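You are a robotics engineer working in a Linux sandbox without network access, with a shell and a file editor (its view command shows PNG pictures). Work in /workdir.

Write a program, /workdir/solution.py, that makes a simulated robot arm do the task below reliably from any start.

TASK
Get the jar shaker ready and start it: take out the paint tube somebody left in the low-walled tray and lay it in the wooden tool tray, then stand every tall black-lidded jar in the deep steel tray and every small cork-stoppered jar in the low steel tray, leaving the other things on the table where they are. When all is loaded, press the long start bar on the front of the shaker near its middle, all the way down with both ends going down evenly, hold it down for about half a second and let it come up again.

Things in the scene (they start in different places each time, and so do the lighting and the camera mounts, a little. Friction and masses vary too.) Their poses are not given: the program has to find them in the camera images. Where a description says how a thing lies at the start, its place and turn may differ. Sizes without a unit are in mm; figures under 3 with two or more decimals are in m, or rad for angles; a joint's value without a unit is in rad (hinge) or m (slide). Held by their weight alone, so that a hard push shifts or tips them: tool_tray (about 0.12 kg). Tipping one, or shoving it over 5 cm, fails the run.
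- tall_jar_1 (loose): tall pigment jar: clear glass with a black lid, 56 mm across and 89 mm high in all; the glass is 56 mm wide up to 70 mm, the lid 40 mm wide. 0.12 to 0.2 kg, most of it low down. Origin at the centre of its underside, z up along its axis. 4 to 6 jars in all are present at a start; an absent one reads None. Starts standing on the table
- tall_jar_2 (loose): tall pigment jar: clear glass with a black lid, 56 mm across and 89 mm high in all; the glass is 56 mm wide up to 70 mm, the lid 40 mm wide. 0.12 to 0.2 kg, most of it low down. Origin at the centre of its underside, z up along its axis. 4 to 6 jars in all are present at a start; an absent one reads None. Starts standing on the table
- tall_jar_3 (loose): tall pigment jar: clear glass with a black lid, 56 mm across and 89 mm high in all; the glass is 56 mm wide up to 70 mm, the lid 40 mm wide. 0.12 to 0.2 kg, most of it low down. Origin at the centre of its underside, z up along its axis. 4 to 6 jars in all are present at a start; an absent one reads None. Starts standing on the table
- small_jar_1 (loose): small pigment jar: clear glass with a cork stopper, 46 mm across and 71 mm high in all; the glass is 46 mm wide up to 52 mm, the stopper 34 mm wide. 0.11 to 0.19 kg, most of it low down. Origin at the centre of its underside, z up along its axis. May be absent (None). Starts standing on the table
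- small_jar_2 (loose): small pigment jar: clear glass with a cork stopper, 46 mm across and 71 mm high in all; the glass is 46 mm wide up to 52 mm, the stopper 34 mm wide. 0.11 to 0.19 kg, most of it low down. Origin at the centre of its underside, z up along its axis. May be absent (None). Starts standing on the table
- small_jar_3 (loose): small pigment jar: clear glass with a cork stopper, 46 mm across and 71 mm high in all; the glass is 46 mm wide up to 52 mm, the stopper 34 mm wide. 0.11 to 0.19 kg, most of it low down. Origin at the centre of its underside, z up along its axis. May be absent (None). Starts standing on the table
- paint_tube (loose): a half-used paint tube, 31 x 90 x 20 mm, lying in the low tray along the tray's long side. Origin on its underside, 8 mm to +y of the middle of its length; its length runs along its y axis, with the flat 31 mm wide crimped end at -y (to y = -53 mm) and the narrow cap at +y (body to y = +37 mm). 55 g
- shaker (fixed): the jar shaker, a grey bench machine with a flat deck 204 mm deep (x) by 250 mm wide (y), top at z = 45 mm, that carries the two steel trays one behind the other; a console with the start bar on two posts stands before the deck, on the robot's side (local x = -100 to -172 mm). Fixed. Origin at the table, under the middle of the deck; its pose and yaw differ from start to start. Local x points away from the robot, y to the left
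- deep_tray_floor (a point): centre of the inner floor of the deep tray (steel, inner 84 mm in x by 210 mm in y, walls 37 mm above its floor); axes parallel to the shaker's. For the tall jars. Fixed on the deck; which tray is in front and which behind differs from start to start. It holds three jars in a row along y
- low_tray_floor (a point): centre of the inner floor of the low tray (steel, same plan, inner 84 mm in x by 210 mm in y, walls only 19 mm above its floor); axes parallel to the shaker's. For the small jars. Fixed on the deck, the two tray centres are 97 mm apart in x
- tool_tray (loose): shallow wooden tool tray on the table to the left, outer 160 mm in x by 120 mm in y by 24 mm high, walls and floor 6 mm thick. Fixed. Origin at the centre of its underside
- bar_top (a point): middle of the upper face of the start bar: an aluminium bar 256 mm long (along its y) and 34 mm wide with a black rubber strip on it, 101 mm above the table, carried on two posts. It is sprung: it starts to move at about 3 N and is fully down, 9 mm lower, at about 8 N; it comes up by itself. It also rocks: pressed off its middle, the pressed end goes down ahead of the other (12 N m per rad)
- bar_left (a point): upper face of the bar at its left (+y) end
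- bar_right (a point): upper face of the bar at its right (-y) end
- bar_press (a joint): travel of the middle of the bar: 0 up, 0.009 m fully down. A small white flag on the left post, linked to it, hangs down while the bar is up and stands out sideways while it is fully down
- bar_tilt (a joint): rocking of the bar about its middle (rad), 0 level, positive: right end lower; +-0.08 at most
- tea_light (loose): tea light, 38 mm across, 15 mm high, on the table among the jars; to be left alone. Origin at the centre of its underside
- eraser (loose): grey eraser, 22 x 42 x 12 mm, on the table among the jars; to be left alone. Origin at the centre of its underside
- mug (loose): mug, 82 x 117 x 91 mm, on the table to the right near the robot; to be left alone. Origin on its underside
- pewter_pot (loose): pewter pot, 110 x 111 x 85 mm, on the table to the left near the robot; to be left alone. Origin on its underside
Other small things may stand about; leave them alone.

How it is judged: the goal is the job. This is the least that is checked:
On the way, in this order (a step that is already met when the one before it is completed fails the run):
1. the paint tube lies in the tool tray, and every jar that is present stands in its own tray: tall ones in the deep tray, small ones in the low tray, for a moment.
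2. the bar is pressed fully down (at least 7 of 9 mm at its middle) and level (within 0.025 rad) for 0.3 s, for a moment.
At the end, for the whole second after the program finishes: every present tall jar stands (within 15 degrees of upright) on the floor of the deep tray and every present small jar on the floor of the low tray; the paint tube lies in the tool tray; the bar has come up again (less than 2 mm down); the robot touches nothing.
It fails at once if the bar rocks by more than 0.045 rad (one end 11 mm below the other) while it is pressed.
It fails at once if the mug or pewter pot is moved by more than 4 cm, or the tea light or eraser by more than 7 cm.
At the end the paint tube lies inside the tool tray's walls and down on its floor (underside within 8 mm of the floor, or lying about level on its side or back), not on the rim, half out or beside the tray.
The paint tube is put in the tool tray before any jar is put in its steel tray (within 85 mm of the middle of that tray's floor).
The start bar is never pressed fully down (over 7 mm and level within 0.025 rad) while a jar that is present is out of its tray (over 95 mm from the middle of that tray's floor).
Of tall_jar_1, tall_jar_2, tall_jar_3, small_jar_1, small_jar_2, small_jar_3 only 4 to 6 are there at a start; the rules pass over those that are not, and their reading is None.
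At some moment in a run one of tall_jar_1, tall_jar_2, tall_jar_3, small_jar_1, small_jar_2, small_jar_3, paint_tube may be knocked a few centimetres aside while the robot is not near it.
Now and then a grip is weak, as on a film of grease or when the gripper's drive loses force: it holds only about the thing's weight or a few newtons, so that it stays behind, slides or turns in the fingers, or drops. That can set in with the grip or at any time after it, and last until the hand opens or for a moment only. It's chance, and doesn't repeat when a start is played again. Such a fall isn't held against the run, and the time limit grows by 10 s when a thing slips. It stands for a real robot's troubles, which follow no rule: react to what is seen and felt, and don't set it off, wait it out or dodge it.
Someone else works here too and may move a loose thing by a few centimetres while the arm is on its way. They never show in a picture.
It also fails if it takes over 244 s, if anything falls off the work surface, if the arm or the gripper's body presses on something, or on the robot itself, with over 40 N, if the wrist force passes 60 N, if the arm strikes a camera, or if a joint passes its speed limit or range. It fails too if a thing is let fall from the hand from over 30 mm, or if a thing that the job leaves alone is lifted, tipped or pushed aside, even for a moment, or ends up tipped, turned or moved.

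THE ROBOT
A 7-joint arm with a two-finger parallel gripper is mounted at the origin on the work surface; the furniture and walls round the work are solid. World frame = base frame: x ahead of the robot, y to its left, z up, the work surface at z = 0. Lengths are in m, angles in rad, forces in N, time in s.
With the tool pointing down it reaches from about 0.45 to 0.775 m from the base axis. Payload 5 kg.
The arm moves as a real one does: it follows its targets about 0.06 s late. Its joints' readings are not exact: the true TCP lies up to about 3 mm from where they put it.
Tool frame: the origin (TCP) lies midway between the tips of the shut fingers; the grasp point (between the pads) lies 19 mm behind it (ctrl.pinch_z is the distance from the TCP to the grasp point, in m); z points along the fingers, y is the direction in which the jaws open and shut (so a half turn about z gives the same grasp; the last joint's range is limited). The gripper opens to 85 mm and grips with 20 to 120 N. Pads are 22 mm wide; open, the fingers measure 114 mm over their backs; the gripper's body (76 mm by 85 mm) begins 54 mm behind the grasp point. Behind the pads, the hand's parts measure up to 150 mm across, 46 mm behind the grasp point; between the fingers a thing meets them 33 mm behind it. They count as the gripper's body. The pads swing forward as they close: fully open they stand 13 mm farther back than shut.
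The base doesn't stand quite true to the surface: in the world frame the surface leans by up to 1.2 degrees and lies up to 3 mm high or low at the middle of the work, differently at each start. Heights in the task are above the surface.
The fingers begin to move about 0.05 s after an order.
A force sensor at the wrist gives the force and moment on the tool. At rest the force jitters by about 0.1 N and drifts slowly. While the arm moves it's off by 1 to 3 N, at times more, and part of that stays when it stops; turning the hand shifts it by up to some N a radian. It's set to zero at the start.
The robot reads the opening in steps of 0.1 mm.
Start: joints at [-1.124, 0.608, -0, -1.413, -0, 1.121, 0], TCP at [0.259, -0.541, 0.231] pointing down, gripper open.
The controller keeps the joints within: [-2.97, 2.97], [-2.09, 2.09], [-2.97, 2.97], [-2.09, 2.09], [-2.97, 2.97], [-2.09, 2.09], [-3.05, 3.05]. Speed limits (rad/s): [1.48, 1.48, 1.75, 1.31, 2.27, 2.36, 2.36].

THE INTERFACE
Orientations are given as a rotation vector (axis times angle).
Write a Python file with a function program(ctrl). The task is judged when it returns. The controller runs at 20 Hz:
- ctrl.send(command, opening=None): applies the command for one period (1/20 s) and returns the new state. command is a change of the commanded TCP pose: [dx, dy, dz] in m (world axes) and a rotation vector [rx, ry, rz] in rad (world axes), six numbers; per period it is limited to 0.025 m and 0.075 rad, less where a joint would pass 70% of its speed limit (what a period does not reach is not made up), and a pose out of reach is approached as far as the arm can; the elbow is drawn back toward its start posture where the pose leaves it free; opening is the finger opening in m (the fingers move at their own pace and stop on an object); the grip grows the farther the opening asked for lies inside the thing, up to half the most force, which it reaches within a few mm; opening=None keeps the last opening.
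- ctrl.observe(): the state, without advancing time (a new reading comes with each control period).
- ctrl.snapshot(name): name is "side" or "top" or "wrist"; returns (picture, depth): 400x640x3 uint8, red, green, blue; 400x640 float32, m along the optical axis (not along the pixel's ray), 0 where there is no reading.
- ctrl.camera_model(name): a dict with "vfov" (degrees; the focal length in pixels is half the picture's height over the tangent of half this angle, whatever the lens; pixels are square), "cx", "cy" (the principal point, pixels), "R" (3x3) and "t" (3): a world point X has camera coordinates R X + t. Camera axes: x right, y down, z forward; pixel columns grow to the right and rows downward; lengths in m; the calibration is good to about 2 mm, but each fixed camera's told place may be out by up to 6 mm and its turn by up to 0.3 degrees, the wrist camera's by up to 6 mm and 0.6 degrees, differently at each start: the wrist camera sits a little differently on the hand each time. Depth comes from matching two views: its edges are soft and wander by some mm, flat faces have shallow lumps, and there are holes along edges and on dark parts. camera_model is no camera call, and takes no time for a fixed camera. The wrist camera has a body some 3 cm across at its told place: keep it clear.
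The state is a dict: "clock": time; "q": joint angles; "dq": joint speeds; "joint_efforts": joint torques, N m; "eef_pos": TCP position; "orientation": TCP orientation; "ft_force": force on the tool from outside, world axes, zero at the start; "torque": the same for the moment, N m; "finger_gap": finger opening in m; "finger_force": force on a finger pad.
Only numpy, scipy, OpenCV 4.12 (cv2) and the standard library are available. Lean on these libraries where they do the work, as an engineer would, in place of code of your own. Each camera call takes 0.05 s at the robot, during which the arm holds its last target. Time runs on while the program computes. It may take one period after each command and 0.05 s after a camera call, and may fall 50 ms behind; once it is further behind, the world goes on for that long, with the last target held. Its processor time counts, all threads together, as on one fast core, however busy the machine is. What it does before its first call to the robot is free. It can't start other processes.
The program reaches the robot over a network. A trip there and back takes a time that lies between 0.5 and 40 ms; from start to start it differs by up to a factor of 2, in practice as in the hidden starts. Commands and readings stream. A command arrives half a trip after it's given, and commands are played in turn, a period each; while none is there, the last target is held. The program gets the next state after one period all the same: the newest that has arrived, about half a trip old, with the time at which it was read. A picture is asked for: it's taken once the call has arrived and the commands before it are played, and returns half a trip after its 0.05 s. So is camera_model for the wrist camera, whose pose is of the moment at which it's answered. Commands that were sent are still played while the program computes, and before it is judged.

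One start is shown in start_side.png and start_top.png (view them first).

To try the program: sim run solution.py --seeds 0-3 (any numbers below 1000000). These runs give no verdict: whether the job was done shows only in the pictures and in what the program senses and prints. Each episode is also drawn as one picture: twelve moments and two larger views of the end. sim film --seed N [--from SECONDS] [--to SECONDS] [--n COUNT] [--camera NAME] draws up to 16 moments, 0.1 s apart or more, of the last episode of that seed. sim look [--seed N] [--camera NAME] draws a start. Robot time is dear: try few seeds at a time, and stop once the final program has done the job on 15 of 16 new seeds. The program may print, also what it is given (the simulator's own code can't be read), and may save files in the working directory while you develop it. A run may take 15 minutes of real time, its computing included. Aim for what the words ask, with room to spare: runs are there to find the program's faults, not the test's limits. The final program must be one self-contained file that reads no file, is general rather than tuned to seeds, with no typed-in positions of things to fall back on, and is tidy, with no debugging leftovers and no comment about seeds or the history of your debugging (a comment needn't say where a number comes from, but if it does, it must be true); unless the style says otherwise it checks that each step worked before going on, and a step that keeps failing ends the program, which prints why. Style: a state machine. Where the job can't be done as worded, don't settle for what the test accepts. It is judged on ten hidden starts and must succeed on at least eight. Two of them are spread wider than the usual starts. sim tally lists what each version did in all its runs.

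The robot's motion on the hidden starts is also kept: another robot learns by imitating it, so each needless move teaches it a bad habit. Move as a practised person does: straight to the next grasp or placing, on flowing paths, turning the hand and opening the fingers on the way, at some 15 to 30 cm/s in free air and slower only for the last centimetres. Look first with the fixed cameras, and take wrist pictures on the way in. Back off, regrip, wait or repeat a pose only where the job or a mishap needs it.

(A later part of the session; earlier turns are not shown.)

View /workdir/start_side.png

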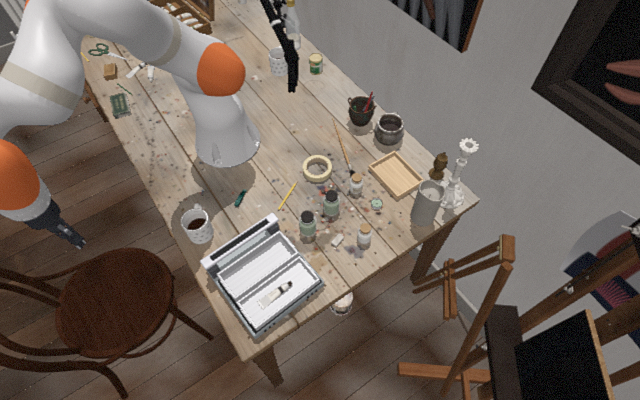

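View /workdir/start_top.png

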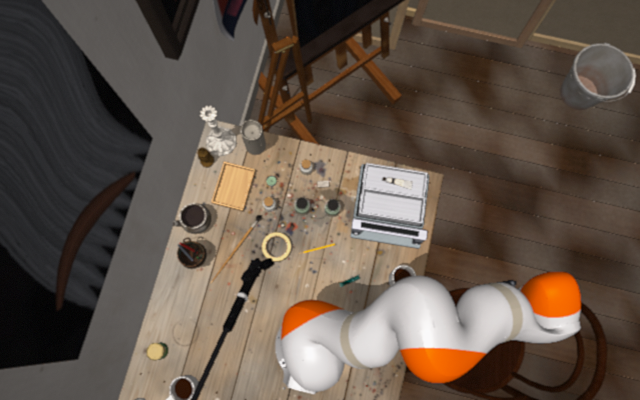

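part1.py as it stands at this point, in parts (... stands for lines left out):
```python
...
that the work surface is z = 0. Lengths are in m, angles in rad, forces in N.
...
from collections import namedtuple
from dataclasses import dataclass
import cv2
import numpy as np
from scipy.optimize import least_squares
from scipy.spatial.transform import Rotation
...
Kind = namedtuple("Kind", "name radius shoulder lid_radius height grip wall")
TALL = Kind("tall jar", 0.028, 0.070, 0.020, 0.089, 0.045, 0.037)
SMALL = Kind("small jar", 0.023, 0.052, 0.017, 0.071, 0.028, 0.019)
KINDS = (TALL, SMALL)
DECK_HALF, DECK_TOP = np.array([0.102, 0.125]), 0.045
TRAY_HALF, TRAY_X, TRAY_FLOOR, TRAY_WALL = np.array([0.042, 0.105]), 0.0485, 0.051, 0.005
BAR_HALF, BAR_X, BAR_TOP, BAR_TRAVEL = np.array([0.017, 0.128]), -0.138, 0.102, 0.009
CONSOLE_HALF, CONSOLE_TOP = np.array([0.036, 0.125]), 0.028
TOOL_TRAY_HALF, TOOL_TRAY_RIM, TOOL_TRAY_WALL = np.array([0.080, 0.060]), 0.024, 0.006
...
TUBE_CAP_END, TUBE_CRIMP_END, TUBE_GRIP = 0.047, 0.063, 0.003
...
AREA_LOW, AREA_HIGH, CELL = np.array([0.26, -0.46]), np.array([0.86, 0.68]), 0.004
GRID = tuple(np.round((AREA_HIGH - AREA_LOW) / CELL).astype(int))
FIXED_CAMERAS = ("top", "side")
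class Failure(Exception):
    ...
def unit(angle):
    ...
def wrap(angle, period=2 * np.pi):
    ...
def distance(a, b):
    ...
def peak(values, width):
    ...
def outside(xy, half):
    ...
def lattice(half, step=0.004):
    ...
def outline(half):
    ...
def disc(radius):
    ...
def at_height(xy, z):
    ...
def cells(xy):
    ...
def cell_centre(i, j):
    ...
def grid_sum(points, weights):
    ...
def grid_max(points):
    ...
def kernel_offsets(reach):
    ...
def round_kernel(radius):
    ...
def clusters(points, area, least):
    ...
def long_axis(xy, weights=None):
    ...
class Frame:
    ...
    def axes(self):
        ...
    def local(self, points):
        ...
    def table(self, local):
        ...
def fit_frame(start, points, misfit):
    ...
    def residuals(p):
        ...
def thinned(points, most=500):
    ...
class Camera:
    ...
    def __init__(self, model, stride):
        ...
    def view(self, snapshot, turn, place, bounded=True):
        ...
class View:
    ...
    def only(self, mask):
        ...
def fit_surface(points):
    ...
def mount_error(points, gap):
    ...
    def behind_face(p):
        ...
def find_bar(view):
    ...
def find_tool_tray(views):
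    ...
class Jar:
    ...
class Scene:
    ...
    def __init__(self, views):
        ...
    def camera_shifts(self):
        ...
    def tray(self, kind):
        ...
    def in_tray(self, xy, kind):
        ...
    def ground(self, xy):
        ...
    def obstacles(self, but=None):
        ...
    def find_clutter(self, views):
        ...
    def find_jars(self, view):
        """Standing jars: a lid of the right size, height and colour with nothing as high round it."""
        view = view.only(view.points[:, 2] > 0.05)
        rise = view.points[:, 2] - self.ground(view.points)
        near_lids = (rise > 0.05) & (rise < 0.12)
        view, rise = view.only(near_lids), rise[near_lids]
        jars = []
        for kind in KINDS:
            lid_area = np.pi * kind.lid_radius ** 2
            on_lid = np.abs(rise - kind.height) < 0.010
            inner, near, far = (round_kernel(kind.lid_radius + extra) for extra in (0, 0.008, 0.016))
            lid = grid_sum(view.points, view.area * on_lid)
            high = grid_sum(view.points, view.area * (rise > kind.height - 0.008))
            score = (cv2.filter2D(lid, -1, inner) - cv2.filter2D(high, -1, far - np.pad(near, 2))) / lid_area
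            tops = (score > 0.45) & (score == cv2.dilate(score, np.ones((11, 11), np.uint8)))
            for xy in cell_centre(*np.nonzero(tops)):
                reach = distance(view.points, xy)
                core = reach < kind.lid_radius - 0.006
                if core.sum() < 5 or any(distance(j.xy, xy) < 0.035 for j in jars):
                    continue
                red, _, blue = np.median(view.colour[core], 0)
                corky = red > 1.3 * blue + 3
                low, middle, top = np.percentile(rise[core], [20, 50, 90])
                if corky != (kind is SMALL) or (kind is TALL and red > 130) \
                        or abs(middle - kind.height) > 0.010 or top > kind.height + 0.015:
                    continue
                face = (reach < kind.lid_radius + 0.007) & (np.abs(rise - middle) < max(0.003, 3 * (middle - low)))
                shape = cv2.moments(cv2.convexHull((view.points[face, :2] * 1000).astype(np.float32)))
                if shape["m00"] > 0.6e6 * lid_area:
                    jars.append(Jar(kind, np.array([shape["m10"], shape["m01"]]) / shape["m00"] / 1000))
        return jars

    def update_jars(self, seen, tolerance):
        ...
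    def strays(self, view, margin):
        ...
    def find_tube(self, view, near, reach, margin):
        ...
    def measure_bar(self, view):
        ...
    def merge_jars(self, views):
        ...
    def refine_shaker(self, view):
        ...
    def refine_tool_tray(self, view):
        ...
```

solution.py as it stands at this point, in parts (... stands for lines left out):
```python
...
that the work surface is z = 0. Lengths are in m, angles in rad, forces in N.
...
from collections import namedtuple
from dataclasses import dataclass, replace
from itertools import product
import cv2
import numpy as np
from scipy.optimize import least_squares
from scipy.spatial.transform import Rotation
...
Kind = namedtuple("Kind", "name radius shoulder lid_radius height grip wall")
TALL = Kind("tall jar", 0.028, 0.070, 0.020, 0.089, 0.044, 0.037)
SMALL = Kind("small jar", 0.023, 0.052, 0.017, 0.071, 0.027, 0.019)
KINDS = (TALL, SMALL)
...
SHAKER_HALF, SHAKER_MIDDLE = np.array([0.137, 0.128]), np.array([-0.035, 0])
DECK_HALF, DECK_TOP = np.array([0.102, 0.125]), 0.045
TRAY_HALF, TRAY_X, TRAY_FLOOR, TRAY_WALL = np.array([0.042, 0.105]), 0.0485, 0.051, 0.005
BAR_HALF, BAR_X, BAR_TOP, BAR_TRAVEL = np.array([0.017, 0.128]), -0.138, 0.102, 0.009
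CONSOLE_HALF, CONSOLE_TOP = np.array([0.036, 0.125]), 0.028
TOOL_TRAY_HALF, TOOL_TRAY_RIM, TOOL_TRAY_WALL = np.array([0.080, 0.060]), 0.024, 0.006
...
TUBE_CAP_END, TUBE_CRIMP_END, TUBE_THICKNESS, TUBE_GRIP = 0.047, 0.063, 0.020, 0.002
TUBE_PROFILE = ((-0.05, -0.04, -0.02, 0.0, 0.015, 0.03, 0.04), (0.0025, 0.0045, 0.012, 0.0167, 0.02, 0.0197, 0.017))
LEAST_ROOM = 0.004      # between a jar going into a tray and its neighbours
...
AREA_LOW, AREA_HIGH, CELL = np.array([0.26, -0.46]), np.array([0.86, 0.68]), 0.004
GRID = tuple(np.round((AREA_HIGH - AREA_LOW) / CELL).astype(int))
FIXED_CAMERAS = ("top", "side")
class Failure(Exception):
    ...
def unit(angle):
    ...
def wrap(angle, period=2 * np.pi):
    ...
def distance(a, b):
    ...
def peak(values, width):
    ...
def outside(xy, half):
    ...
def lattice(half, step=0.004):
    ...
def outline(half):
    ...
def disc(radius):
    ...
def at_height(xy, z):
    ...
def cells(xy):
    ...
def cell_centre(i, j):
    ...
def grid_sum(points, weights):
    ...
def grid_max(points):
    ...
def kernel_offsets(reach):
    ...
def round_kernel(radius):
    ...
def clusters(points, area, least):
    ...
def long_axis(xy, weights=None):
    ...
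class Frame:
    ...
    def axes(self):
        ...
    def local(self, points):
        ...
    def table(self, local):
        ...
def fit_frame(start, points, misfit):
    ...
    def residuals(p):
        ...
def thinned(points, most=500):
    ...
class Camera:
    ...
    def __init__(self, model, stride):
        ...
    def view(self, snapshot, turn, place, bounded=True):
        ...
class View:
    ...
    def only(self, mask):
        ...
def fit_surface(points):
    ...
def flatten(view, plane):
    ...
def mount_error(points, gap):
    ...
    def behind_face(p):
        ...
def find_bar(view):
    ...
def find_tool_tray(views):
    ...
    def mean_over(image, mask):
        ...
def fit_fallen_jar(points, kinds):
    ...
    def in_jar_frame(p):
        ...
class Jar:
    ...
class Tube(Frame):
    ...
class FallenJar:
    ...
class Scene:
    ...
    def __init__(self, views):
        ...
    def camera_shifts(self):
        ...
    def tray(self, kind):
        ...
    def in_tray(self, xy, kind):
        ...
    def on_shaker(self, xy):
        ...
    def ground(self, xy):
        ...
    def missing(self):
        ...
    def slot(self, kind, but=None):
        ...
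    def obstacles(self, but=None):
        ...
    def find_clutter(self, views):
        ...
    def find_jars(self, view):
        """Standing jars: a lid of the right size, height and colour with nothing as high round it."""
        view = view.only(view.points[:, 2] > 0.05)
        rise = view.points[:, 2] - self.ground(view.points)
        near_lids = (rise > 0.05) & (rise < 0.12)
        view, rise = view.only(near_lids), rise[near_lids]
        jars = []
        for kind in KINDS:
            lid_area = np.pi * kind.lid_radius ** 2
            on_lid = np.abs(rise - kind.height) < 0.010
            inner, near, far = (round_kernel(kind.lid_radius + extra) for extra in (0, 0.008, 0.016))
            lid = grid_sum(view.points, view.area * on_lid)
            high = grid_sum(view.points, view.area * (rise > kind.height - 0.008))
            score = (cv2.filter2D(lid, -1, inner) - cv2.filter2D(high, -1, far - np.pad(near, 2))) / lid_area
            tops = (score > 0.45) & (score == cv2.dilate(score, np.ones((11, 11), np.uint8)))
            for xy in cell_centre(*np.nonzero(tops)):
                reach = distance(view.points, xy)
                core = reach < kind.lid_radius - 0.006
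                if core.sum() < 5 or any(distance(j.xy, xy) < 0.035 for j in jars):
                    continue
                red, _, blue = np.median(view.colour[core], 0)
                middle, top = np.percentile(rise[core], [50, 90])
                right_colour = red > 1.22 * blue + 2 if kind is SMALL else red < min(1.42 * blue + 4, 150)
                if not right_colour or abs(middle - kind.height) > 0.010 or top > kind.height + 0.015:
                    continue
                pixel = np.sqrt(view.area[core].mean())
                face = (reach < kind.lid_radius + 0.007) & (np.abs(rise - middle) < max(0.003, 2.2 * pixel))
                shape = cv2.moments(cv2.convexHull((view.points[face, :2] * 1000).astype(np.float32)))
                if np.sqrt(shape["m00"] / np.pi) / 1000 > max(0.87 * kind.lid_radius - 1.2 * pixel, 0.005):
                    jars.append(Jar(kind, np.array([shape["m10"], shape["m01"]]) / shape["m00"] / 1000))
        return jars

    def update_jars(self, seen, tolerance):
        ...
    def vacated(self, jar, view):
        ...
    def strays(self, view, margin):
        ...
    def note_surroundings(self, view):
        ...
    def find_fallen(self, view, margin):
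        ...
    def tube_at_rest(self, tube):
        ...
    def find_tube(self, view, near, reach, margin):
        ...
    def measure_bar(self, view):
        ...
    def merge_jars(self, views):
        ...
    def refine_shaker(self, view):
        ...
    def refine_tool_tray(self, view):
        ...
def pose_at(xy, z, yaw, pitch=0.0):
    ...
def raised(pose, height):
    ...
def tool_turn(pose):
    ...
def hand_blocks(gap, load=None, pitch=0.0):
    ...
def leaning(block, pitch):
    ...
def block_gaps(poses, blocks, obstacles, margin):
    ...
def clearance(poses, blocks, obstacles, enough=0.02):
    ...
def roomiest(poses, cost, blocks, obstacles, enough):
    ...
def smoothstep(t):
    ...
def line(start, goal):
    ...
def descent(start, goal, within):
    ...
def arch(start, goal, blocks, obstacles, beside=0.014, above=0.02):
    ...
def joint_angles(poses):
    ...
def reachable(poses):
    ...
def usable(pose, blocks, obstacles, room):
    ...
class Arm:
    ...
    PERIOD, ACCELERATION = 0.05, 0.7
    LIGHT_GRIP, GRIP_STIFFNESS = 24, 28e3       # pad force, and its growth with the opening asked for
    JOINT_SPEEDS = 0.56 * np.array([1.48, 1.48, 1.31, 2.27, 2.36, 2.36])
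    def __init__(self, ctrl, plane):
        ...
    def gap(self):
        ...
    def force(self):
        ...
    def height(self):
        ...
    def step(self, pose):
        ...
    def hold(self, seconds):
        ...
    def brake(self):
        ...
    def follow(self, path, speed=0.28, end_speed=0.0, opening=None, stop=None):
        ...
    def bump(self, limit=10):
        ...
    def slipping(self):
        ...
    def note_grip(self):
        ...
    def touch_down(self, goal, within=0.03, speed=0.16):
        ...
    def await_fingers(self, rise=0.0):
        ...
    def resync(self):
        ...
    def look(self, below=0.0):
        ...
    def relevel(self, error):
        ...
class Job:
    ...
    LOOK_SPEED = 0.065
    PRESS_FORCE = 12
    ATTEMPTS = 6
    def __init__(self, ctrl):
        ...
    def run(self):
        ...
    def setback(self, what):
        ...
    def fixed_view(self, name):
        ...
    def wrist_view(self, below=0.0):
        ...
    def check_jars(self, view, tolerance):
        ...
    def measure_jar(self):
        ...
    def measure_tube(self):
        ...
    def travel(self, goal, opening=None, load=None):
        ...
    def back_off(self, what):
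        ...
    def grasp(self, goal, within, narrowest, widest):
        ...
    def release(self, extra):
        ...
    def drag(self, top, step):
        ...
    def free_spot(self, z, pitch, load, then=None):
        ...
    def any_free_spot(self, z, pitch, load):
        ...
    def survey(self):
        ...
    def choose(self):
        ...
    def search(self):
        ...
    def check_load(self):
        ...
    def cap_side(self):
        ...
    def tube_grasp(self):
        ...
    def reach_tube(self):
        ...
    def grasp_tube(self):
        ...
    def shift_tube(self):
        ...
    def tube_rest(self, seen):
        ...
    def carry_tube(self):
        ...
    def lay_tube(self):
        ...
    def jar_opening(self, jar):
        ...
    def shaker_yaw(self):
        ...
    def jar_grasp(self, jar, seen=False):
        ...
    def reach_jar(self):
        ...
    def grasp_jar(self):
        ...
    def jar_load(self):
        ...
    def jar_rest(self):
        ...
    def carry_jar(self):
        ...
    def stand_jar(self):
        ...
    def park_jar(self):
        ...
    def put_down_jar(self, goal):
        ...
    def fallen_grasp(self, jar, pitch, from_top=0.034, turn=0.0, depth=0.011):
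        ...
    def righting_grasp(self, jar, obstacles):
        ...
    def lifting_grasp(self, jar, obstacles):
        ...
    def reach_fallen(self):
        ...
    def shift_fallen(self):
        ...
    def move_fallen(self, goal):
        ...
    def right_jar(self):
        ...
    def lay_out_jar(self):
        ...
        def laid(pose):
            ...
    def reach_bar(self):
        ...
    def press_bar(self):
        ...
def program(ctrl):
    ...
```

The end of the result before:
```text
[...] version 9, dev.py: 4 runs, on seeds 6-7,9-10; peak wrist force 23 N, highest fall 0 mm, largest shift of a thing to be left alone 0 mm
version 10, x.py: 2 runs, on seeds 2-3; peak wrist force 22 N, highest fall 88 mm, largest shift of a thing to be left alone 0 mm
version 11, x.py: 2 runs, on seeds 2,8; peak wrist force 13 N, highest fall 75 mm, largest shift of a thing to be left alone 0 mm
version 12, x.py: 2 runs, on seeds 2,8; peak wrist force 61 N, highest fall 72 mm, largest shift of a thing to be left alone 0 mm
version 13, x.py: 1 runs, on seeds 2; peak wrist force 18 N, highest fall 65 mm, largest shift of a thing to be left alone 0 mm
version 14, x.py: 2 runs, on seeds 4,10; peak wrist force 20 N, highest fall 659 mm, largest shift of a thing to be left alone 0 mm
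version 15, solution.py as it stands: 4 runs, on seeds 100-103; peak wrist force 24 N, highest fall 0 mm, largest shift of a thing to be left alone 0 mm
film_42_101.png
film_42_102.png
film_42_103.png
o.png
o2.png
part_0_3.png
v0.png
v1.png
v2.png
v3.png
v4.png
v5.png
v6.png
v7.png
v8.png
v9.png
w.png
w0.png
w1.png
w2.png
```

```bash
cd /workdir; cat > t9.py <<'E'
import pickle,glob
src=open('solution.py').read()
src=src.replace('''                    jars.append(Jar(kind, np.array([shape["m10"]''','''                    DBG.append(('T' if kind is TALL else 'S',xy.round(2).tolist(),int(red),int(blue),round(float(red/max(blue,1)),2),round(float(middle)*1000),round(float(top)*1000)))
                    jars.append(Jar(kind, np.array([shape["m10"]''')
DBG=[];exec(src)
for f in sorted(glob.glob('data/r_*')):
    L,S,E,M=pickle.load(open(f,'rb'));V=[]
    for s in S[:2]:
        c=Camera(M[s['n']],1);v=c.view((s['im'],s['dep']),c.turn,c.place);flatten(v,fit_surface(v.points));V.append(v)
    sc=Scene(V)
    R=[]
    for v in V:
        DBG.clear();sc.find_jars(v);R.append(list(DBG))
    extra=[d for d in R[1] if all(np.hypot(*(np.array(d[1])-e[1]))>.03 for e in R[0])]
    print(f[5:],len(R[0]),len(R[1]),len(sc.jars),extra, 'S',[[d[4] for d in r if d[0]=='S'] for r in R],'T',[[d[4] for d in r if d[0]=='T'] for r in R])
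E
python3 t9.py; grep -n "find_jars" solution.py; sed -n 345,402p solution.py
```

View /workdir/pics/film_42_100.png

```text
r_22468057.pkl 4 4 4 [] S [[2.09, 2.08], [1.55, 1.55]] T [[1.13, 1.11], [1.06, 1.1]]
r_22472736.pkl 4 4 4 [] S [[2.09, 2.08], [1.55, 1.55]] T [[1.13, 1.11], [1.06, 1.1]]
r_22481635.pkl 4 4 4 [] S [[2.09, 2.08], [1.55, 1.55]] T [[1.13, 1.11], [1.06, 1.1]]
r_22483840.pkl 6 6 6 [] S [[2.26, 2.27, 2.24], [1.6, 1.63, 1.62]] T [[1.17, 1.2, 1.17], [1.12, 1.12, 1.14]]
r_22490269.pkl 4 4 4 [] S [[2.11, 2.12, 2.1], [1.56, 1.55, 1.55]] T [[1.12], [1.21]]
r_22493930.pkl 4 4 4 [] S [[2.05, 2.03], [1.58, 1.58]] T [[1.09, 1.11], [1.08, 1.1]]
r_22494335.pkl 4 4 4 [] S [[2.13, 2.13], [1.52, 1.52]] T [[1.15, 1.15], [1.05, 1.07]]
r_22495654.pkl 6 7 7 [('S', [0.3, 0.33], 74, 58, 1.28, 69, 78)] S [[2.22, 2.18, 2.2], [1.28, 1.59, 1.6, 1.6]] T [[1.16, 1.16, 1.14], [1.15, 1.14, 1.14]]
r_22505370.pkl 4 4 4 [] S [[2.11, 2.12, 2.1], [1.56, 1.55, 1.55]] T [[1.12], [1.21]]
r_22535294.pkl 4 4 4 [] S [[2.11, 2.12, 2.1], [1.56, 1.55, 1.55]] T [[1.12], [1.21]]
r_22536532.pkl 6 6 6 [] S [[2.0, 1.99, 2.0], [1.56, 1.56, 1.57]] T [[1.23, 1.21, 1.16], [1.06, 1.06, 1.06]]
r_22537634.pkl 5 6 6 [('S', [0.3, 0.33], 102, 81, 1.27, 63, 75)] S [[2.31, 2.31], [1.27, 1.57, 1.55]] T [[1.21, 1.2, 1.21], [1.19, 1.19, 1.27]]
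r_22539448.pkl 5 5 5 [] S [[2.11, 2.13, 2.13], [1.48, 1.48, 1.49]] T [[1.12, 1.15], [1.19, 1.15]]
r_22555857.pkl 5 5 5 [] S [[2.11, 2.13, 2.13], [1.48, 1.48, 1.49]] T [[1.12, 1.15], [1.19, 1.15]]
r_22556286.pkl 5 6 6 [('S', [0.34, 0.57], 82, 63, 1.3, 68, 77)] S [[2.05, 2.07, 2.0], [1.3, 1.56, 1.58, 1.57]] T [[1.28, 1.22], [1.23, 1.25]]
r_22556440.pkl 4 4 4 [] S [[2.13], [1.51]] T [[1.14, 1.14, 1.14], [1.18, 1.2, 1.17]]
r_22557732.pkl 6 6 6 [] S [[2.0, 1.99, 2.0], [1.56, 1.56, 1.57]] T [[1.23, 1.21, 1.16], [1.06, 1.06, 1.06]]
r_22565528.pkl 4 4 4 [] S [[2.13, 2.13], [1.52, 1.52]] T [[1.15, 1.15], [1.05, 1.07]]
r_22590863.pkl 5 6 6 [('S', [0.3, 0.33], 102, 81, 1.27, 63, 75)] S [[2.31, 2.31], [1.27, 1.57, 1.55]] T [[1.21, 1.2, 1.21], [1.19, 1.19, 1.27]]
r_22592220.pkl 4 4 4 [] S [[2.13, 2.13], [1.52, 1.52]] T [[1.15, 1.15], [1.05, 1.07]]
r_22604618.pkl 5 6 6 [('S', [0.3, 0.33], 102, 81, 1.27, 63, 75)] S [[2.31, 2.31], [1.27, 1.57, 1.55]] T [[1.21, 1.2, 1.21], [1.19, 1.19, 1.27]]
r_22608710.pkl 4 4 4 [] S [[2.13, 2.13], [1.52, 1.52]] T [[1.15, 1.15], [1.05, 1.07]]
r_22624442.pkl 4 4 4 [] S [[2.13, 2.13], [1.52, 1.52]] T [[1.15, 1.15], [1.05, 1.07]]
r_22634929.pkl 4 4 4 [] S [[2.11, 2.12, 2.1], [1.56, 1.55, 1.55]] T [[1.12], [1.21]]
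r_22636729.pkl 5 6 6 [('S', [0.34, 0.57], 82, 63, 1.3, 68, 77)] S [[2.05, 2.07, 2.0], [1.3, 1.56, 1.58, 1.57]] T [[1.28, 1.22], [1.23, 1.25]]
451:    def find_jars(self, view):
575:        for seen in (jar for view in views for jar in self.find_jars(view)):
1007:        scene.update_jars([j for j in scene.find_jars(view) if distance(j.xy, hand) > 0.025], tolerance)
1376:        seen = scene.find_jars(view)
1501:        scene.update_jars(scene.find_jars(view), 0)

class Scene:
    """What stands where."""

    def __init__(self, views):
        bars = [find_bar(v) for v in views]
        found = [b for b in bars if b]
        if not found:
            raise Failure("the shaker is not in view")
        self.shaker = Frame(np.mean([b.xy for b in found], 0), np.mean([b.yaw for b in found]))
        self.bar_seen = [(b or self.shaker).table([BAR_X, 0]) for b in bars]
        for view, shift in zip(views, self.camera_shifts()):
            view.points[:, :2] += shift
        points = np.vstack([v.points for v in views])
        local = self.shaker.local(points)
        walls = [np.percentile(points[(np.abs(np.abs(local[:, 1]) - TRAY_HALF[1]) < 0.012)
                                      & (np.abs(local[:, 0] - x) < 0.025), 2], 90) for x in (TRAY_X, -TRAY_X)]
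        deep = TRAY_X if walls[0] > walls[1] else -TRAY_X
        self.tray_x = {TALL: deep, SMALL: -deep}
        self.tool_tray = find_tool_tray(views)
        self.jars = self.merge_jars(views)
        self.count = {kind: sum(j.kind is kind for j in self.jars) for kind in KINDS}
        self.clutter = self.find_clutter(views)
        self.far_edge = np.percentile(points[np.abs(points[:, 2]) < 0.008, 0], 99)
        self.nearby = np.zeros((0, 3))      # what the last wrist view showed
        self.fallen = []                    # the points of each jar that has fallen over

    def camera_shifts(self):
        """For each fixed camera, the shift that puts the bar it saw where the bar is."""
        return [self.shaker.table([BAR_X, 0]) - seen for seen in self.bar_seen]

    def tray(self, kind):
        return Frame(self.shaker.table([self.tray_x[kind], 0]), self.shaker.yaw)

    def in_tray(self, xy, kind):
        return outside(self.tray(kind).local(xy), TRAY_HALF) < 0

    def on_shaker(self, xy):
        return outside(self.shaker.local(xy) - SHAKER_MIDDLE, SHAKER_HALF) < 0.012

    def ground(self, xy):
        """Height of the floor under the given places."""
        local = self.shaker.local(xy)
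        height = np.where(outside(self.tool_tray.local(xy), TOOL_TRAY_HALF) < 0, TOOL_TRAY_WALL, 0.0)
        height = np.where(outside(local - [BAR_X, 0], CONSOLE_HALF) < 0, CONSOLE_TOP, height)
        return np.where(outside(local, DECK_HALF) < 0, TRAY_FLOOR, height)

    def missing(self):
        """The kinds of which fewer jars are known to stand than there are."""
        return [k for k in KINDS if sum(j.kind is k for j in self.jars) < self.count[k]]

    def slot(self, kind, but=None):
        """Where along its tray the next jar goes (None if nowhere), and the room per jar still to come.

        The jars share the tray's length evenly, and the far end is filled first.
        """
        inside = [j for j in self.jars if j is not but and self.in_tray(j.xy, kind)]
        end = TRAY_HALF[1] + kind.radius
```

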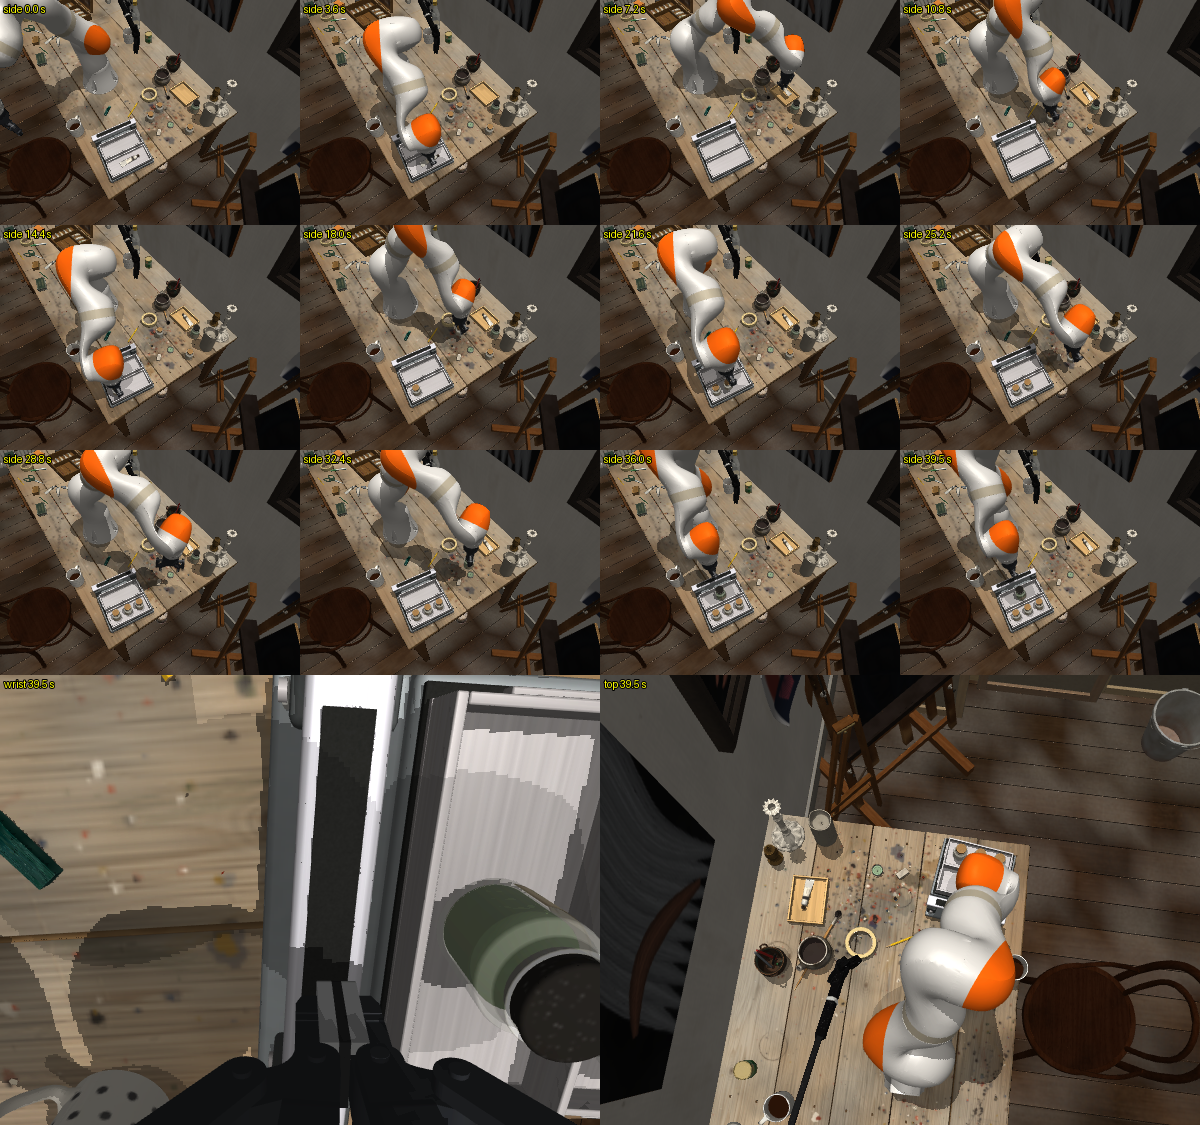

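```bash
cd /workdir; sed -n 568,590p solution.py; cat > t10.py <<'E'
import pickle,glob,collections
src=open('solution.py').read()
src=src.replace("if not right_colour or abs","if abs").replace('''                    jars.append(Jar(kind, np.array([shape["m10"]''','''                    DBG.append(('T' if kind is TALL else 'S',xy.round(2).tolist(),int(red),round(float(red/max(blue,1)),2),round(float(middle)*1000),round(float(top-middle)*1000,1),round(float(middle-np.percentile(rise[core],20))*1000,1),round(float(score[tuple(np.round((xy-cell_centre(np.array([0]),np.array([0]))[0])/(cell_centre(np.array([1]),np.array([1]))[0]-cell_centre(np.array([0]),np.array([0]))[0])).astype(int))]),2)))
                    jars.append(Jar(kind, np.array([shape["m10"]''')
DBG=[];exec(src)
seen=set()
for f in sorted(glob.glob('data/r_*')):
    L,S,E,M=pickle.load(open(f,'rb'));V=[]
    for s in S[:2]:
        c=Camera(M[s['n']],1);v=c.view((s['im'],s['dep']),c.turn,c.place);flatten(v,fit_surface(v.points));V.append(v)
    sc=Scene(V)
    key=tuple(sc.shaker.xy.round(2))
    if key in seen: continue
    seen.add(key)
    for v in V:
        DBG.clear();sc.find_jars(v);print(f[5:],*DBG,sep='\n   ')
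E
python3 t10.py
```

```text
        if top.sum() < 100:
            return None
        slope, height = np.polyfit(local[top, 1], view.points[top, 2], 1)
        return height, slope

    def merge_jars(self, views):
        jars = []
        for seen in (jar for view in views for jar in self.find_jars(view)):
            same = [j for j in jars if distance(j.xy, seen.xy) < 0.03]
            if same:
                same[0].xy = (same[0].xy + seen.xy) / 2
            else:
                jars.append(seen)
        return jars

    def refine_shaker(self, view):
        """Fit the rims of the two steel trays to a wrist view."""
        near = view.points[(outside(self.shaker.local(view.points), DECK_HALF) < 0.012) & (view.slope < 3)]
        rims = [thinned(near[np.abs(near[:, 2] - TRAY_FLOOR - k.wall) < 0.003], 400) for k in KINDS]
        if min(map(len, rims)) < 50:
            raise Failure("the steel trays are not where the fixed cameras showed them")
        centres = np.vstack([np.tile([self.tray_x[k], 0], (len(r), 1)) for k, r in zip(KINDS, rims)])
        self.shaker = fit_frame(self.shaker, np.vstack(rims),
r_22468057.pkl
   ('T', [0.47, 0.06], 53, 1.13, 90, 4.2, 3.9, 0.93)
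   ('T', [0.53, 0.15], 52, 1.11, 87, 4.2, 3.8, 0.75)
   ('S', [0.42, -0.25], 251, 1.0, 76, 6.6, 4.9, 0.52)
   ('S', [0.44, -0.09], 46, 1.0, 72, 6.0, 2.9, 0.48)
   ('S', [0.45, -0.04], 253, 1.0, 75, 6.8, 2.5, 0.62)
   ('S', [0.56, 0.28], 189, 2.09, 73, 3.3, 6.1, 0.84)
   ('S', [0.61, 0.15], 189, 2.08, 71, 4.3, 6.0, 0.75)
r_22468057.pkl
   ('T', [0.47, 0.06], 54, 1.06, 87, 2.3, 2.2, 0.96)
   ('T', [0.53, 0.15], 56, 1.1, 89, 3.5, 2.0, 0.88)
   ('S', [0.37, 0.44], 75, 1.08, 65, 13.1, 7.1, 0.58)
   ('S', [0.42, -0.25], 229, 1.0, 73, 2.3, 3.3, 0.7)
   ('S', [0.45, -0.04], 231, 1.0, 71, 4.4, 6.3, 0.72)
   ('S', [0.56, 0.28], 171, 1.55, 73, 4.1, 2.6, 0.99)
   ('S', [0.61, 0.16], 170, 1.55, 73, 2.7, 2.0, 0.97)
r_22483840.pkl
   ('T', [0.41, 0.25], 48, 1.17, 92, 5.9, 4.0, 0.91)
   ('T', [0.48, 0.18], 49, 1.2, 89, 3.4, 4.5, 0.8)
   ('T', [0.55, 0.25], 49, 1.17, 89, 5.7, 5.4, 0.83)
   ('S', [0.41, -0.03], 202, 1.03, 74, 3.4, 2.2, 0.72)
   ('S', [0.43, 0.06], 185, 2.26, 74, 4.1, 4.3, 0.86)
   ('S', [0.44, -0.24], 236, 1.02, 72, 7.2, 2.6, 0.65)
   ('S', [0.5, 0.35], 186, 2.27, 74, 3.0, 4.0, 0.83)
   ('S', [0.61, 0.14], 186, 2.24, 73, 5.7, 5.2, 0.79)
r_22483840.pkl
   ('T', [0.42, 0.25], 57, 1.12, 90, 2.5, 2.2, 0.96)
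   ('T', [0.49, 0.18], 58, 1.12, 88, 3.3, 2.6, 1.01)
   ('T', [0.55, 0.25], 59, 1.14, 88, 3.5, 3.2, 0.92)
   ('S', [0.26, 0.39], 71, 1.25, 67, 9.6, 13.1, 0.56)
   ('S', [0.33, 0.33], 108, 1.2, 69, 10.9, 8.2, 0.55)
   ('S', [0.42, -0.03], 212, 1.02, 74, 4.1, 1.3, 0.79)
   ('S', [0.43, -0.12], 52, 0.98, 75, 2.5, 2.0, 0.49)
   ('S', [0.43, -0.08], 56, 1.02, 72, 4.0, 2.3, 0.48)
   ('S', [0.44, 0.06], 179, 1.6, 68, 2.7, 2.4, 0.84)
   ('S', [0.45, -0.24], 211, 1.01, 74, 1.9, 2.4, 0.77)
   ('S', [0.51, 0.35], 179, 1.63, 71, 3.5, 5.7, 1.1)
   ('S', [0.62, 0.14], 178, 1.62, 71, 3.8, 2.0, 0.97)
r_22490269.pkl
   ('T', [0.6, 0.15], 57, 1.12, 92, 5.4, 4.3, 0.84)
   ('S', [0.42, -0.24], 251, 0.99, 71, 5.5, 4.0, 0.67)
   ('S', [0.42, 0.2], 222, 2.11, 72, 5.2, 3.9, 0.83)
   ('S', [0.43, 0.09], 223, 2.12, 74, 6.0, 4.1, 0.87)
   ('S', [0.45, -0.03], 251, 0.99, 77, 5.3, 4.7, 0.7)
   ('S', [0.51, 0.11], 222, 2.1, 70, 4.3, 5.5, 0.84)
r_22490269.pkl
   ('T', [0.6, 0.15], 75, 1.21, 89, 3.0, 2.2, 0.95)
   ('S', [0.26, -0.26], 119, 1.06, 69, 11.5, 9.1, 0.5)
   ('S', [0.27, -0.21], 127, 1.06, 69, 11.2, 8.3, 0.5)
   ('S', [0.3, 0.35], 104, 1.15, 68, 5.7, 6.6, 0.54)
   ('S', [0.42, 0.2], 181, 1.56, 70, 3.4, 2.9, 0.87)
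   ('S', [0.43, -0.24], 222, 1.0, 74, 3.0, 2.9, 0.62)
   ('S', [0.43, -0.17], 69, 1.08, 73, 3.7, 1.8, 0.47)
   ('S', [0.43, 0.1], 181, 1.55, 74, 2.8, 2.8, 1.02)
   ('S', [0.45, -0.03], 222, 1.0, 72, 2.9, 3.4, 0.69)
   ('S', [0.51, 0.12], 181, 1.55, 70, 1.6, 3.1, 0.88)
r_22493930.pkl
   ('T', [0.43, 0.11], 51, 1.09, 87, 6.2, 3.8, 0.86)
   ('T', [0.53, 0.4], 51, 1.11, 88, 7.5, 4.0, 0.87)
   ('S', [0.41, -0.08], 130, 0.95, 72, 6.2, 4.2, 0.72)
   ('S', [0.41, -0.28], 248, 0.99, 71, 8.3, 2.0, 0.74)
   ('S', [0.41, -0.16], 62, 0.95, 72, 4.8, 3.5, 0.51)
   ('S', [0.47, 0.21], 191, 2.05, 71, 3.1, 3.5, 0.94)
   ('S', [0.65, 0.24], 189, 2.03, 73, 5.1, 2.3, 0.9)
r_22493930.pkl
   ('T', [0.44, 0.11], 55, 1.08, 88, 2.8, 2.5, 0.97)
   ('T', [0.53, 0.39], 55, 1.1, 89, 2.8, 2.4, 0.96)
   ('S', [0.26, 0.3], 77, 1.1, 66, 7.6, 2.5, 0.56)
   ('S', [0.41, -0.13], 50, 0.96, 75, 3.1, 2.1, 0.49)
   ('S', [0.41, -0.07], 216, 0.99, 73, 3.0, 3.6, 0.7)
   ('S', [0.42, -0.28], 218, 0.99, 74, 3.6, 2.0, 0.69)
   ('S', [0.47, 0.2], 171, 1.58, 73, 1.6, 2.7, 0.95)
   ('S', [0.65, 0.24], 171, 1.58, 70, 2.4, 1.9, 1.0)
r_22494335.pkl
   ('T', [0.53, 0.14], 54, 1.15, 89, 6.0, 4.2, 0.88)
   ('T', [0.56, 0.53], 61, 2.65, 89, 12.0, 11.8, 0.48)
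   ('T', [0.63, 0.13], 54, 1.15, 87, 7.1, 2.8, 0.89)
   ('S', [0.41, -0.25], 246, 0.99, 75, 5.1, 3.6, 0.65)
   ('S', [0.44, -0.03], 247, 0.99, 74, 4.7, 4.7, 0.67)
   ('S', [0.5, 0.21], 199, 2.13, 71, 5.8, 4.2, 0.69)
   ('S', [0.67, 0.21], 198, 2.13, 65, 9.5, 4.7, 0.68)
r_22494335.pkl
   ('T', [0.54, 0.14], 63, 1.05, 89, 3.7, 2.0, 0.96)
   ('T', [0.63, 0.13], 63, 1.07, 92, 2.6, 1.8, 0.99)
   ('S', [0.42, -0.25], 229, 0.97, 74, 2.6, 2.0, 0.78)
   ('S', [0.44, -0.04], 231, 0.98, 74, 2.4, 1.7, 0.75)
   ('S', [0.51, 0.21], 190, 1.52, 70, 4.3, 2.6, 0.87)
   ('S', [0.67, 0.2], 190, 1.52, 72, 2.6, 2.8, 1.0)
r_22495654.pkl
   ('T', [0.41, 0.09], 59, 1.16, 87, 4.9, 3.4, 0.79)
   ('T', [0.45, 0.2], 58, 1.16, 89, 6.3, 3.6, 0.87)
   ('T', [0.59, 0.18], 57, 1.14, 89, 4.3, 4.6, 0.87)
   ('S', [0.43, -0.23], 251, 0.99, 75, 5.3, 3.9, 0.56)
   ('S', [0.44, -0.02], 251, 0.99, 72, 4.3, 4.2, 0.66)
   ('S', [0.5, 0.3], 224, 2.22, 72, 4.0, 2.9, 0.74)
   ('S', [0.58, 0.27], 222, 2.18, 64, 5.8, 2.9, 0.6)
   ('S', [0.65, 0.09], 223, 2.2, 70, 5.2, 3.6, 0.86)
r_22495654.pkl
   ('T', [0.42, 0.09], 63, 1.15, 89, 2.6, 1.4, 0.85)
   ('T', [0.46, 0.2], 64, 1.14, 89, 4.4, 3.2, 0.9)
   ('T', [0.59, 0.18], 64, 1.14, 91, 3.3, 1.6, 0.97)
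   ('S', [0.3, 0.33], 74, 1.28, 69, 8.4, 9.1, 0.6)
   ('S', [0.43, -0.23], 238, 0.99, 74, 3.8, 13.2, 0.75)
   ('S', [0.43, -0.11], 52, 1.02, 75, 2.3, 2.9, 0.46)
   ('S', [0.45, -0.02], 209, 1.0, 72, 2.8, 2.6, 0.71)
   ('S', [0.51, 0.31], 197, 1.59, 72, 3.1, 2.8, 0.94)
   ('S', [0.59, 0.28], 197, 1.6, 72, 2.2, 0.9, 1.05)
   ('S', [0.65, 0.1], 199, 1.6, 72, 3.3, 1.5, 1.0)
r_22536532.pkl
   ('T', [0.41, 0.21], 70, 1.23, 91, 4.7, 3.8, 0.88)
   ('T', [0.55, 0.17], 68, 1.21, 88, 6.0, 3.3, 0.87)
   ('T', [0.65, 0.04], 65, 1.16, 91, 4.8, 4.7, 0.94)
   ('S', [0.43, -0.25], 194, 0.99, 75, 5.5, 6.2, 0.56)
   ('S', [0.43, -0.05], 233, 1.0, 71, 5.9, 2.9, 0.65)
   ('S', [0.46, 0.33], 192, 2.0, 71, 3.8, 5.7, 0.65)
   ('S', [0.54, 0.29], 191, 1.99, 69, 4.9, 3.2, 0.92)
   ('S', [0.56, 0.4], 190, 2.0, 72, 6.2, 3.0, 0.85)
r_22536532.pkl
   ('T', [0.42, 0.21], 54, 1.06, 88, 3.3, 2.7, 1.02)
   ('T', [0.56, 0.17], 54, 1.06, 89, 2.4, 1.6, 0.92)
   ('T', [0.66, 0.04], 55, 1.06, 90, 2.5, 2.2, 0.92)
   ('S', [0.29, 0.32], 103, 1.06, 65, 9.7, 7.4, 0.5)
   ('S', [0.43, -0.26], 225, 1.0, 74, 3.8, 2.1, 0.76)
   ('S', [0.44, -0.05], 225, 1.0, 75, 2.4, 2.4, 0.76)
   ('S', [0.47, 0.33], 178, 1.56, 70, 3.4, 3.0, 0.92)
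   ('S', [0.54, 0.29], 177, 1.56, 72, 4.0, 1.9, 0.93)
   ('S', [0.57, 0.4], 177, 1.57, 71, 2.1, 2.0, 0.95)
r_22537634.pkl
   ('T', [0.42, 0.08], 58, 1.21, 87, 6.5, 3.3, 0.87)
   ('T', [0.63, 0.21], 56, 1.2, 92, 5.2, 4.8, 0.93)
   ('T', [0.64, 0.08], 57, 1.21, 86, 6.2, 5.0, 0.78)
   ('S', [0.41, -0.03], 232, 0.96, 74, 5.4, 3.9, 0.77)
   ('S', [0.43, -0.24], 251, 0.99, 73, 6.0, 2.5, 0.65)
   ('S', [0.45, 0.29], 224, 2.31, 70, 6.4, 2.5, 0.77)
   ('S', [0.48, 0.15], 224, 2.31, 70, 5.7, 3.9, 0.85)
r_22537634.pkl
   ('T', [0.42, 0.07], 95, 1.19, 89, 3.7, 2.1, 0.93)
   ('T', [0.64, 0.08], 94, 1.19, 90, 2.7, 1.8, 0.9)
   ('T', [0.64, 0.21], 91, 1.27, 90, 2.6, 1.7, 1.05)
   ('S', [0.3, 0.33], 102, 1.27, 63, 11.1, 7.9, 0.52)
   ('S', [0.42, -0.03], 241, 0.98, 74, 3.6, 9.7, 0.65)
   ('S', [0.43, -0.16], 93, 1.11, 73, 3.6, 2.5, 0.46)
   ('S', [0.43, -0.24], 241, 0.98, 74, 2.3, 1.4, 0.81)
   ('S', [0.45, 0.29], 201, 1.57, 70, 2.0, 1.9, 0.82)
   ('S', [0.49, 0.15], 201, 1.55, 74, 2.7, 2.3, 0.97)
r_22539448.pkl
   ('T', [0.43, 0.21], 47, 1.12, 91, 2.8, 4.9, 0.93)
   ('T', [0.47, 0.12], 47, 1.15, 89, 4.8, 3.1, 0.85)
   ('S', [0.26, 0.39], 96, 1.12, 62, 9.6, 5.8, 0.53)
   ('S', [0.42, -0.22], 242, 0.99, 72, 4.6, 5.5, 0.72)
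   ('S', [0.44, -0.01], 245, 1.0, 71, 4.1, 5.1, 0.82)
   ('S', [0.6, 0.19], 184, 2.11, 74, 5.7, 3.3, 0.8)
   ('S', [0.63, 0.08], 185, 2.13, 72, 4.7, 3.4, 0.84)
   ('S', [0.64, 0.27], 183, 2.13, 71, 5.5, 2.3, 0.89)
r_22539448.pkl
   ('T', [0.44, 0.21], 92, 1.19, 91, 2.0, 1.9, 1.08)
   ('T', [0.47, 0.12], 86, 1.15, 88, 2.6, 2.1, 0.93)
   ('S', [0.29, 0.31], 103, 1.22, 70, 6.2, 7.7, 0.57)
   ('S', [0.33, 0.34], 97, 1.21, 68, 7.3, 9.4, 0.47)
   ('S', [0.43, -0.22], 248, 0.98, 74, 2.9, 2.9, 0.76)
   ('S', [0.44, -0.07], 134, 0.96, 71, 4.2, 2.7, 0.49)
   ('S', [0.44, -0.01], 173, 0.97, 73, 3.0, 2.1, 0.63)
   ('S', [0.6, 0.19], 196, 1.48, 72, 3.7, 1.6, 0.89)
   ('S', [0.63, 0.08], 197, 1.48, 72, 2.5, 3.5, 0.93)
   ('S', [0.64, 0.27], 197, 1.49, 73, 3.0, 1.2, 1.02)
r_22556286.pkl
   ('T', [0.33, 0.37], 74, 1.28, 88, 5.3, 4.4, 0.91)
   ('T', [0.41, 0.08], 72, 1.22, 89, 5.9, 3.7, 0.87)
   ('S', [0.43, -0.26], 251, 1.0, 72, 5.0, 2.8, 0.62)
   ('S', [0.44, -0.13], 68, 1.01, 73, 4.9, 2.3, 0.48)
   ('S', [0.45, -0.05], 252, 1.0, 70, 7.1, 3.9, 0.69)
   ('S', [0.5, 0.17], 197, 2.05, 69, 3.3, 4.0, 0.73)
   ('S', [0.6, 0.2], 195, 2.07, 72, 3.6, 4.8, 0.78)
   ('S', [0.67, 0.1], 192, 2.0, 65, 7.1, 2.8, 0.6)
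r_22556286.pkl
   ('T', [0.34, 0.37], 80, 1.23, 89, 3.4, 4.5, 1.03)
   ('T', [0.43, 0.09], 101, 1.25, 92, 2.8, 2.9, 1.11)
   ('S', [0.34, 0.57], 82, 1.3, 68, 8.8, 8.5, 0.47)
   ('S', [0.36, 0.49], 107, 1.2, 69, 8.0, 9.0, 0.57)
   ('S', [0.43, -0.26], 218, 1.0, 75, 3.9, 2.8, 0.76)
   ('S', [0.46, -0.05], 214, 1.01, 72, 3.1, 2.8, 0.77)
   ('S', [0.5, 0.17], 170, 1.56, 72, 2.4, 1.9, 0.97)
   ('S', [0.61, 0.21], 171, 1.58, 72, 2.2, 2.7, 1.03)
   ('S', [0.68, 0.11], 170, 1.57, 73, 2.1, 2.4, 0.99)
```

```bash
cd /workdir; cat > e.py <<'E'
exec(open('ed.py').read())
rep('''                middle, top = np.percentile(rise[core], [50, 90])
                right_colour = red > 1.22 * blue + 2 if kind is SMALL else red < min(1.42 * blue + 4, 150)
                if not right_colour or abs(middle - kind.height) > 0.010 or top > kind.height + 0.015:
                    continue
''','''                low, middle, top = np.percentile(rise[core], [20, 50, 90])
                right_colour = red > 1.25 * blue + 12 if kind is SMALL else red < min(1.42 * blue + 4, 150)
                flat = top - low < 0.016 and top < kind.height + 0.015
                if not (right_colour and flat) or abs(middle - kind.height) > 0.010:
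                    continue
''')
rep("a lid of the right size, height and colour with nothing as high round it","a flat lid of the right size, height and colour with nothing as high round it")
done()
E
python3 e.py; python3 t9.py | cut -c1-40; cat wrap.py | head -50; sed -n 995,1012p solution.py
```

```text
r_22468057.pkl 4 4 4 [] S [[2.09, 2.08],
r_22472736.pkl 4 4 4 [] S [[2.09, 2.08],
r_22481635.pkl 4 4 4 [] S [[2.09, 2.08],
r_22483840.pkl 6 6 6 [] S [[2.26, 2.27, 
r_22490269.pkl 4 4 4 [] S [[2.11, 2.12, 
r_22493930.pkl 4 4 4 [] S [[2.05, 2.03],
r_22494335.pkl 4 4 4 [] S [[2.13, 2.13],
r_22495654.pkl 6 6 6 [] S [[2.22, 2.18, 
r_22505370.pkl 4 4 4 [] S [[2.11, 2.12, 
r_22535294.pkl 4 4 4 [] S [[2.11, 2.12, 
r_22536532.pkl 6 6 6 [] S [[2.0, 1.99, 2
r_22537634.pkl 5 5 5 [] S [[2.31, 2.31],
r_22539448.pkl 5 5 5 [] S [[2.11, 2.13, 
r_22555857.pkl 5 5 5 [] S [[2.11, 2.13, 
r_22556286.pkl 5 5 5 [] S [[2.05, 2.07, 
r_22556440.pkl 4 4 4 [] S [[2.13], [1.51
r_22557732.pkl 6 6 6 [] S [[2.0, 1.99, 2
r_22565528.pkl 4 4 4 [] S [[2.13, 2.13],
r_22590863.pkl 5 5 5 [] S [[2.31, 2.31],
r_22592220.pkl 4 4 4 [] S [[2.13, 2.13],
r_22604618.pkl 5 5 5 [] S [[2.31, 2.31],
r_22608710.pkl 4 4 4 [] S [[2.13, 2.13],
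r_22624442.pkl 4 4 4 [] S [[2.13, 2.13],
r_22634929.pkl 4 4 4 [] S [[2.11, 2.12, 
r_22636729.pkl 5 5 5 [] S [[2.05, 2.07, 


# ======== development harness
import pickle, time, traceback
class Rec:
    def __init__(s, c): s.c=c; s.L=[]; s.S=[]; s.E=[]; s.pinch_z=c.pinch_z; s.name=''; s.job=None; s.M={}
    def observe(s): return s.c.observe()
    def camera_model(s,n): s.M[n]=s.c.camera_model(n); return s.M[n]
    def send(s,cmd,op=None):
        st=s.c.send(cmd,op); s.L.append((s.name,np.array(cmd),op,st,s.job.arm.pose.copy())); return st
    def snapshot(s,n):
        a=s.c.observe(); r=s.c.snapshot(n); s.S.append(dict(n=n,im=r[0],dep=r[1],a=a,b=s.c.observe(),state=s.name,k=len(s.L))); return r
HOOK=None
def program(ctrl):
    r=Rec(ctrl); job=r.job=Job(r); state=job.survey; log=[]
    try:
        while state:
            r.name=state.__name__; t=ctrl.observe()['clock']; log.append('%s@%.1f'%(r.name,t))
            if job.scene: r.E.append((r.name,len(r.S),pickle.dumps((job.scene.shaker.__dict__,job.scene.tool_tray.__dict__,[(j.kind.name,j.xy) for j in job.scene.jars],job.arm.origin,job.arm.tilt,job.arm.mount,job.arm.mount_turn,job.hang,job.planes))))
            if HOOK: state=HOOK(job,state)
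            state=state()
    except Failure as f: print('stopped:',f)
    except Exception: print(traceback.format_exc())
    finally:
        fn='data/r_%d.pkl'%(time.time()*100%1e8)
        odd=[l for l in log]
        print(fn,' '.join(odd) if len(log)!=9+5*sum(job.scene.count.values()) else 'clean, %d states'%len(log))
        r.S=r.S[:2]+[x for x in r.S[2:] if x['n']=='wrist' or x['state'] in('search','reach_bar')][:30]
        pickle.dump((r.L,r.S,r.E,r.M),open(fn,'wb'))
        if job.scene and job.arm:
            sc=job.scene; seen=sc.find_jars(job.fixed_view('side'))
            print('end:',[(j.kind.name[0],*(sc.tray(j.kind).local(j.xy)*1000).round().astype(int).tolist()) for j in seen])
        view = self.arm.look(below)
        near = thinned(view.points[distance(view.points, self.arm.pose) < 0.12], 3000)
        rise = near[:, 2] - self.scene.ground(near)
        rise = rise[np.abs(rise) < 0.014]
        if len(rise) > 100:
            error = peak(rise, 0.0015)
            self.arm.relevel(error)
            view.points[:, 2] -= error
        return view

    def check_jars(self, view, tolerance):
        """Bring the places of the jars, other than one in the fingers, up to date."""
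        scene, hand = self.scene, self.arm.pose
        scene.update_jars([j for j in scene.find_jars(view) if distance(j.xy, hand) > 0.025], tolerance)
        scene.jars = [j for j in scene.jars if distance(j.xy, hand) < 0.025 or not scene.vacated(j, view)]

    def measure_jar(self):
        """Set hang from the held jar's lid in the last wrist view. Returns its offset along the tool's x."""
```

```bash
cd /workdir; cat t7.py; grep -n "def look" -A22 solution.py | head -60
```

```text
import sys,pickle,glob
exec(open('solution.py').read())
np.set_printoptions(precision=1,suppress=True,linewidth=200)
for f in sys.argv[1:]:
    L,S,E,M=pickle.load(open(f,'rb'))
    print(f,np.array([s['finger_gap']*1000 for n,c,o,s,p in L if n in('carry_tube','lay_tube')])[::4])
    e=pickle.loads(E[1][2]);mount,mt=e[5],e[6];cam=Camera(M['wrist'],2)
    for s in S:
        if s['n']=='wrist' and s['state'] in('carry_tube',):
            v=cam.view((s['im'],s['dep']),mt,mount,False);P=v.points[v.slope<3]*1000
            P=P[(abs(P[:,1])<5)&(P[:,2]<40)&(P[:,2]>-40)]
            print('  top',[(x,round(float(np.median(P[abs(P[:,0]-x)<2,2])),1)) for x in range(-60,80,10) if (abs(P[:,0]-x)<2).any()],np.percentile(P[:,0],[.5,99.5]))
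        if s['n']=='wrist' and s['state'] in('carry_jar',):
            v=cam.view((s['im'],s['dep']),mt,mount,False);P=v.points[v.slope<3]*1000
            P=P[(abs(P[:,1])<8)&(P[:,2]<0)&(P[:,2]>-56)];t=peak(P[abs(P[:,0])<10,2],1.5);Q=P[abs(P[:,2]-t)<3]
            print('  lid',round(t,1),len(Q),np.percentile(Q[:,0],[2,98]),np.polyfit(Q[:,0],Q[:,2],1)[0].round(3),round(s['a']['finger_gap']*1000,1))
915:    def look(self, below=0.0):
916-        """A wrist view without the hand and what it holds; those points go to in_hand, in the tool frame.
917-
918-        below is how far past the TCP the load, if there is one, may reach.
919-        """
920-        before = self.state
921-        snapshot = self.ctrl.snapshot("wrist")
922-        self.state = after = self.ctrl.observe()
923-        self.velocity = self.velocity / 2
924-        span = after["clock"] - before["clock"]
925-        share = np.clip(1 - self.PERIOD / span, 0, 1) if span > 0 else 1
926-        place = before["eef_pos"] + share * (np.array(after["eef_pos"]) - before["eef_pos"])
927-        turn = self.tilt.inv() * Rotation.from_rotvec(after["orientation"])
928-        place = self.tilt.inv().apply(place - self.origin)
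929-        view = self.camera.view(snapshot, turn.as_matrix() @ self.mount_turn, turn.apply(self.mount) + place)
930-        local = (view.points - place) @ turn.as_matrix()
931-        ahead, aside, past = np.abs(local[:, 0]), np.abs(local[:, 1]), local[:, 2]
932-        own = (ahead < 0.04) & (aside < 0.08) & (past < 0.006)
933-        if below:
934-            own |= (ahead < 0.075) & (aside < 0.03) & (past < below)
935-        self.in_hand = local[own & (view.slope < 3)]
936-        return view.only(~own)
937-
```

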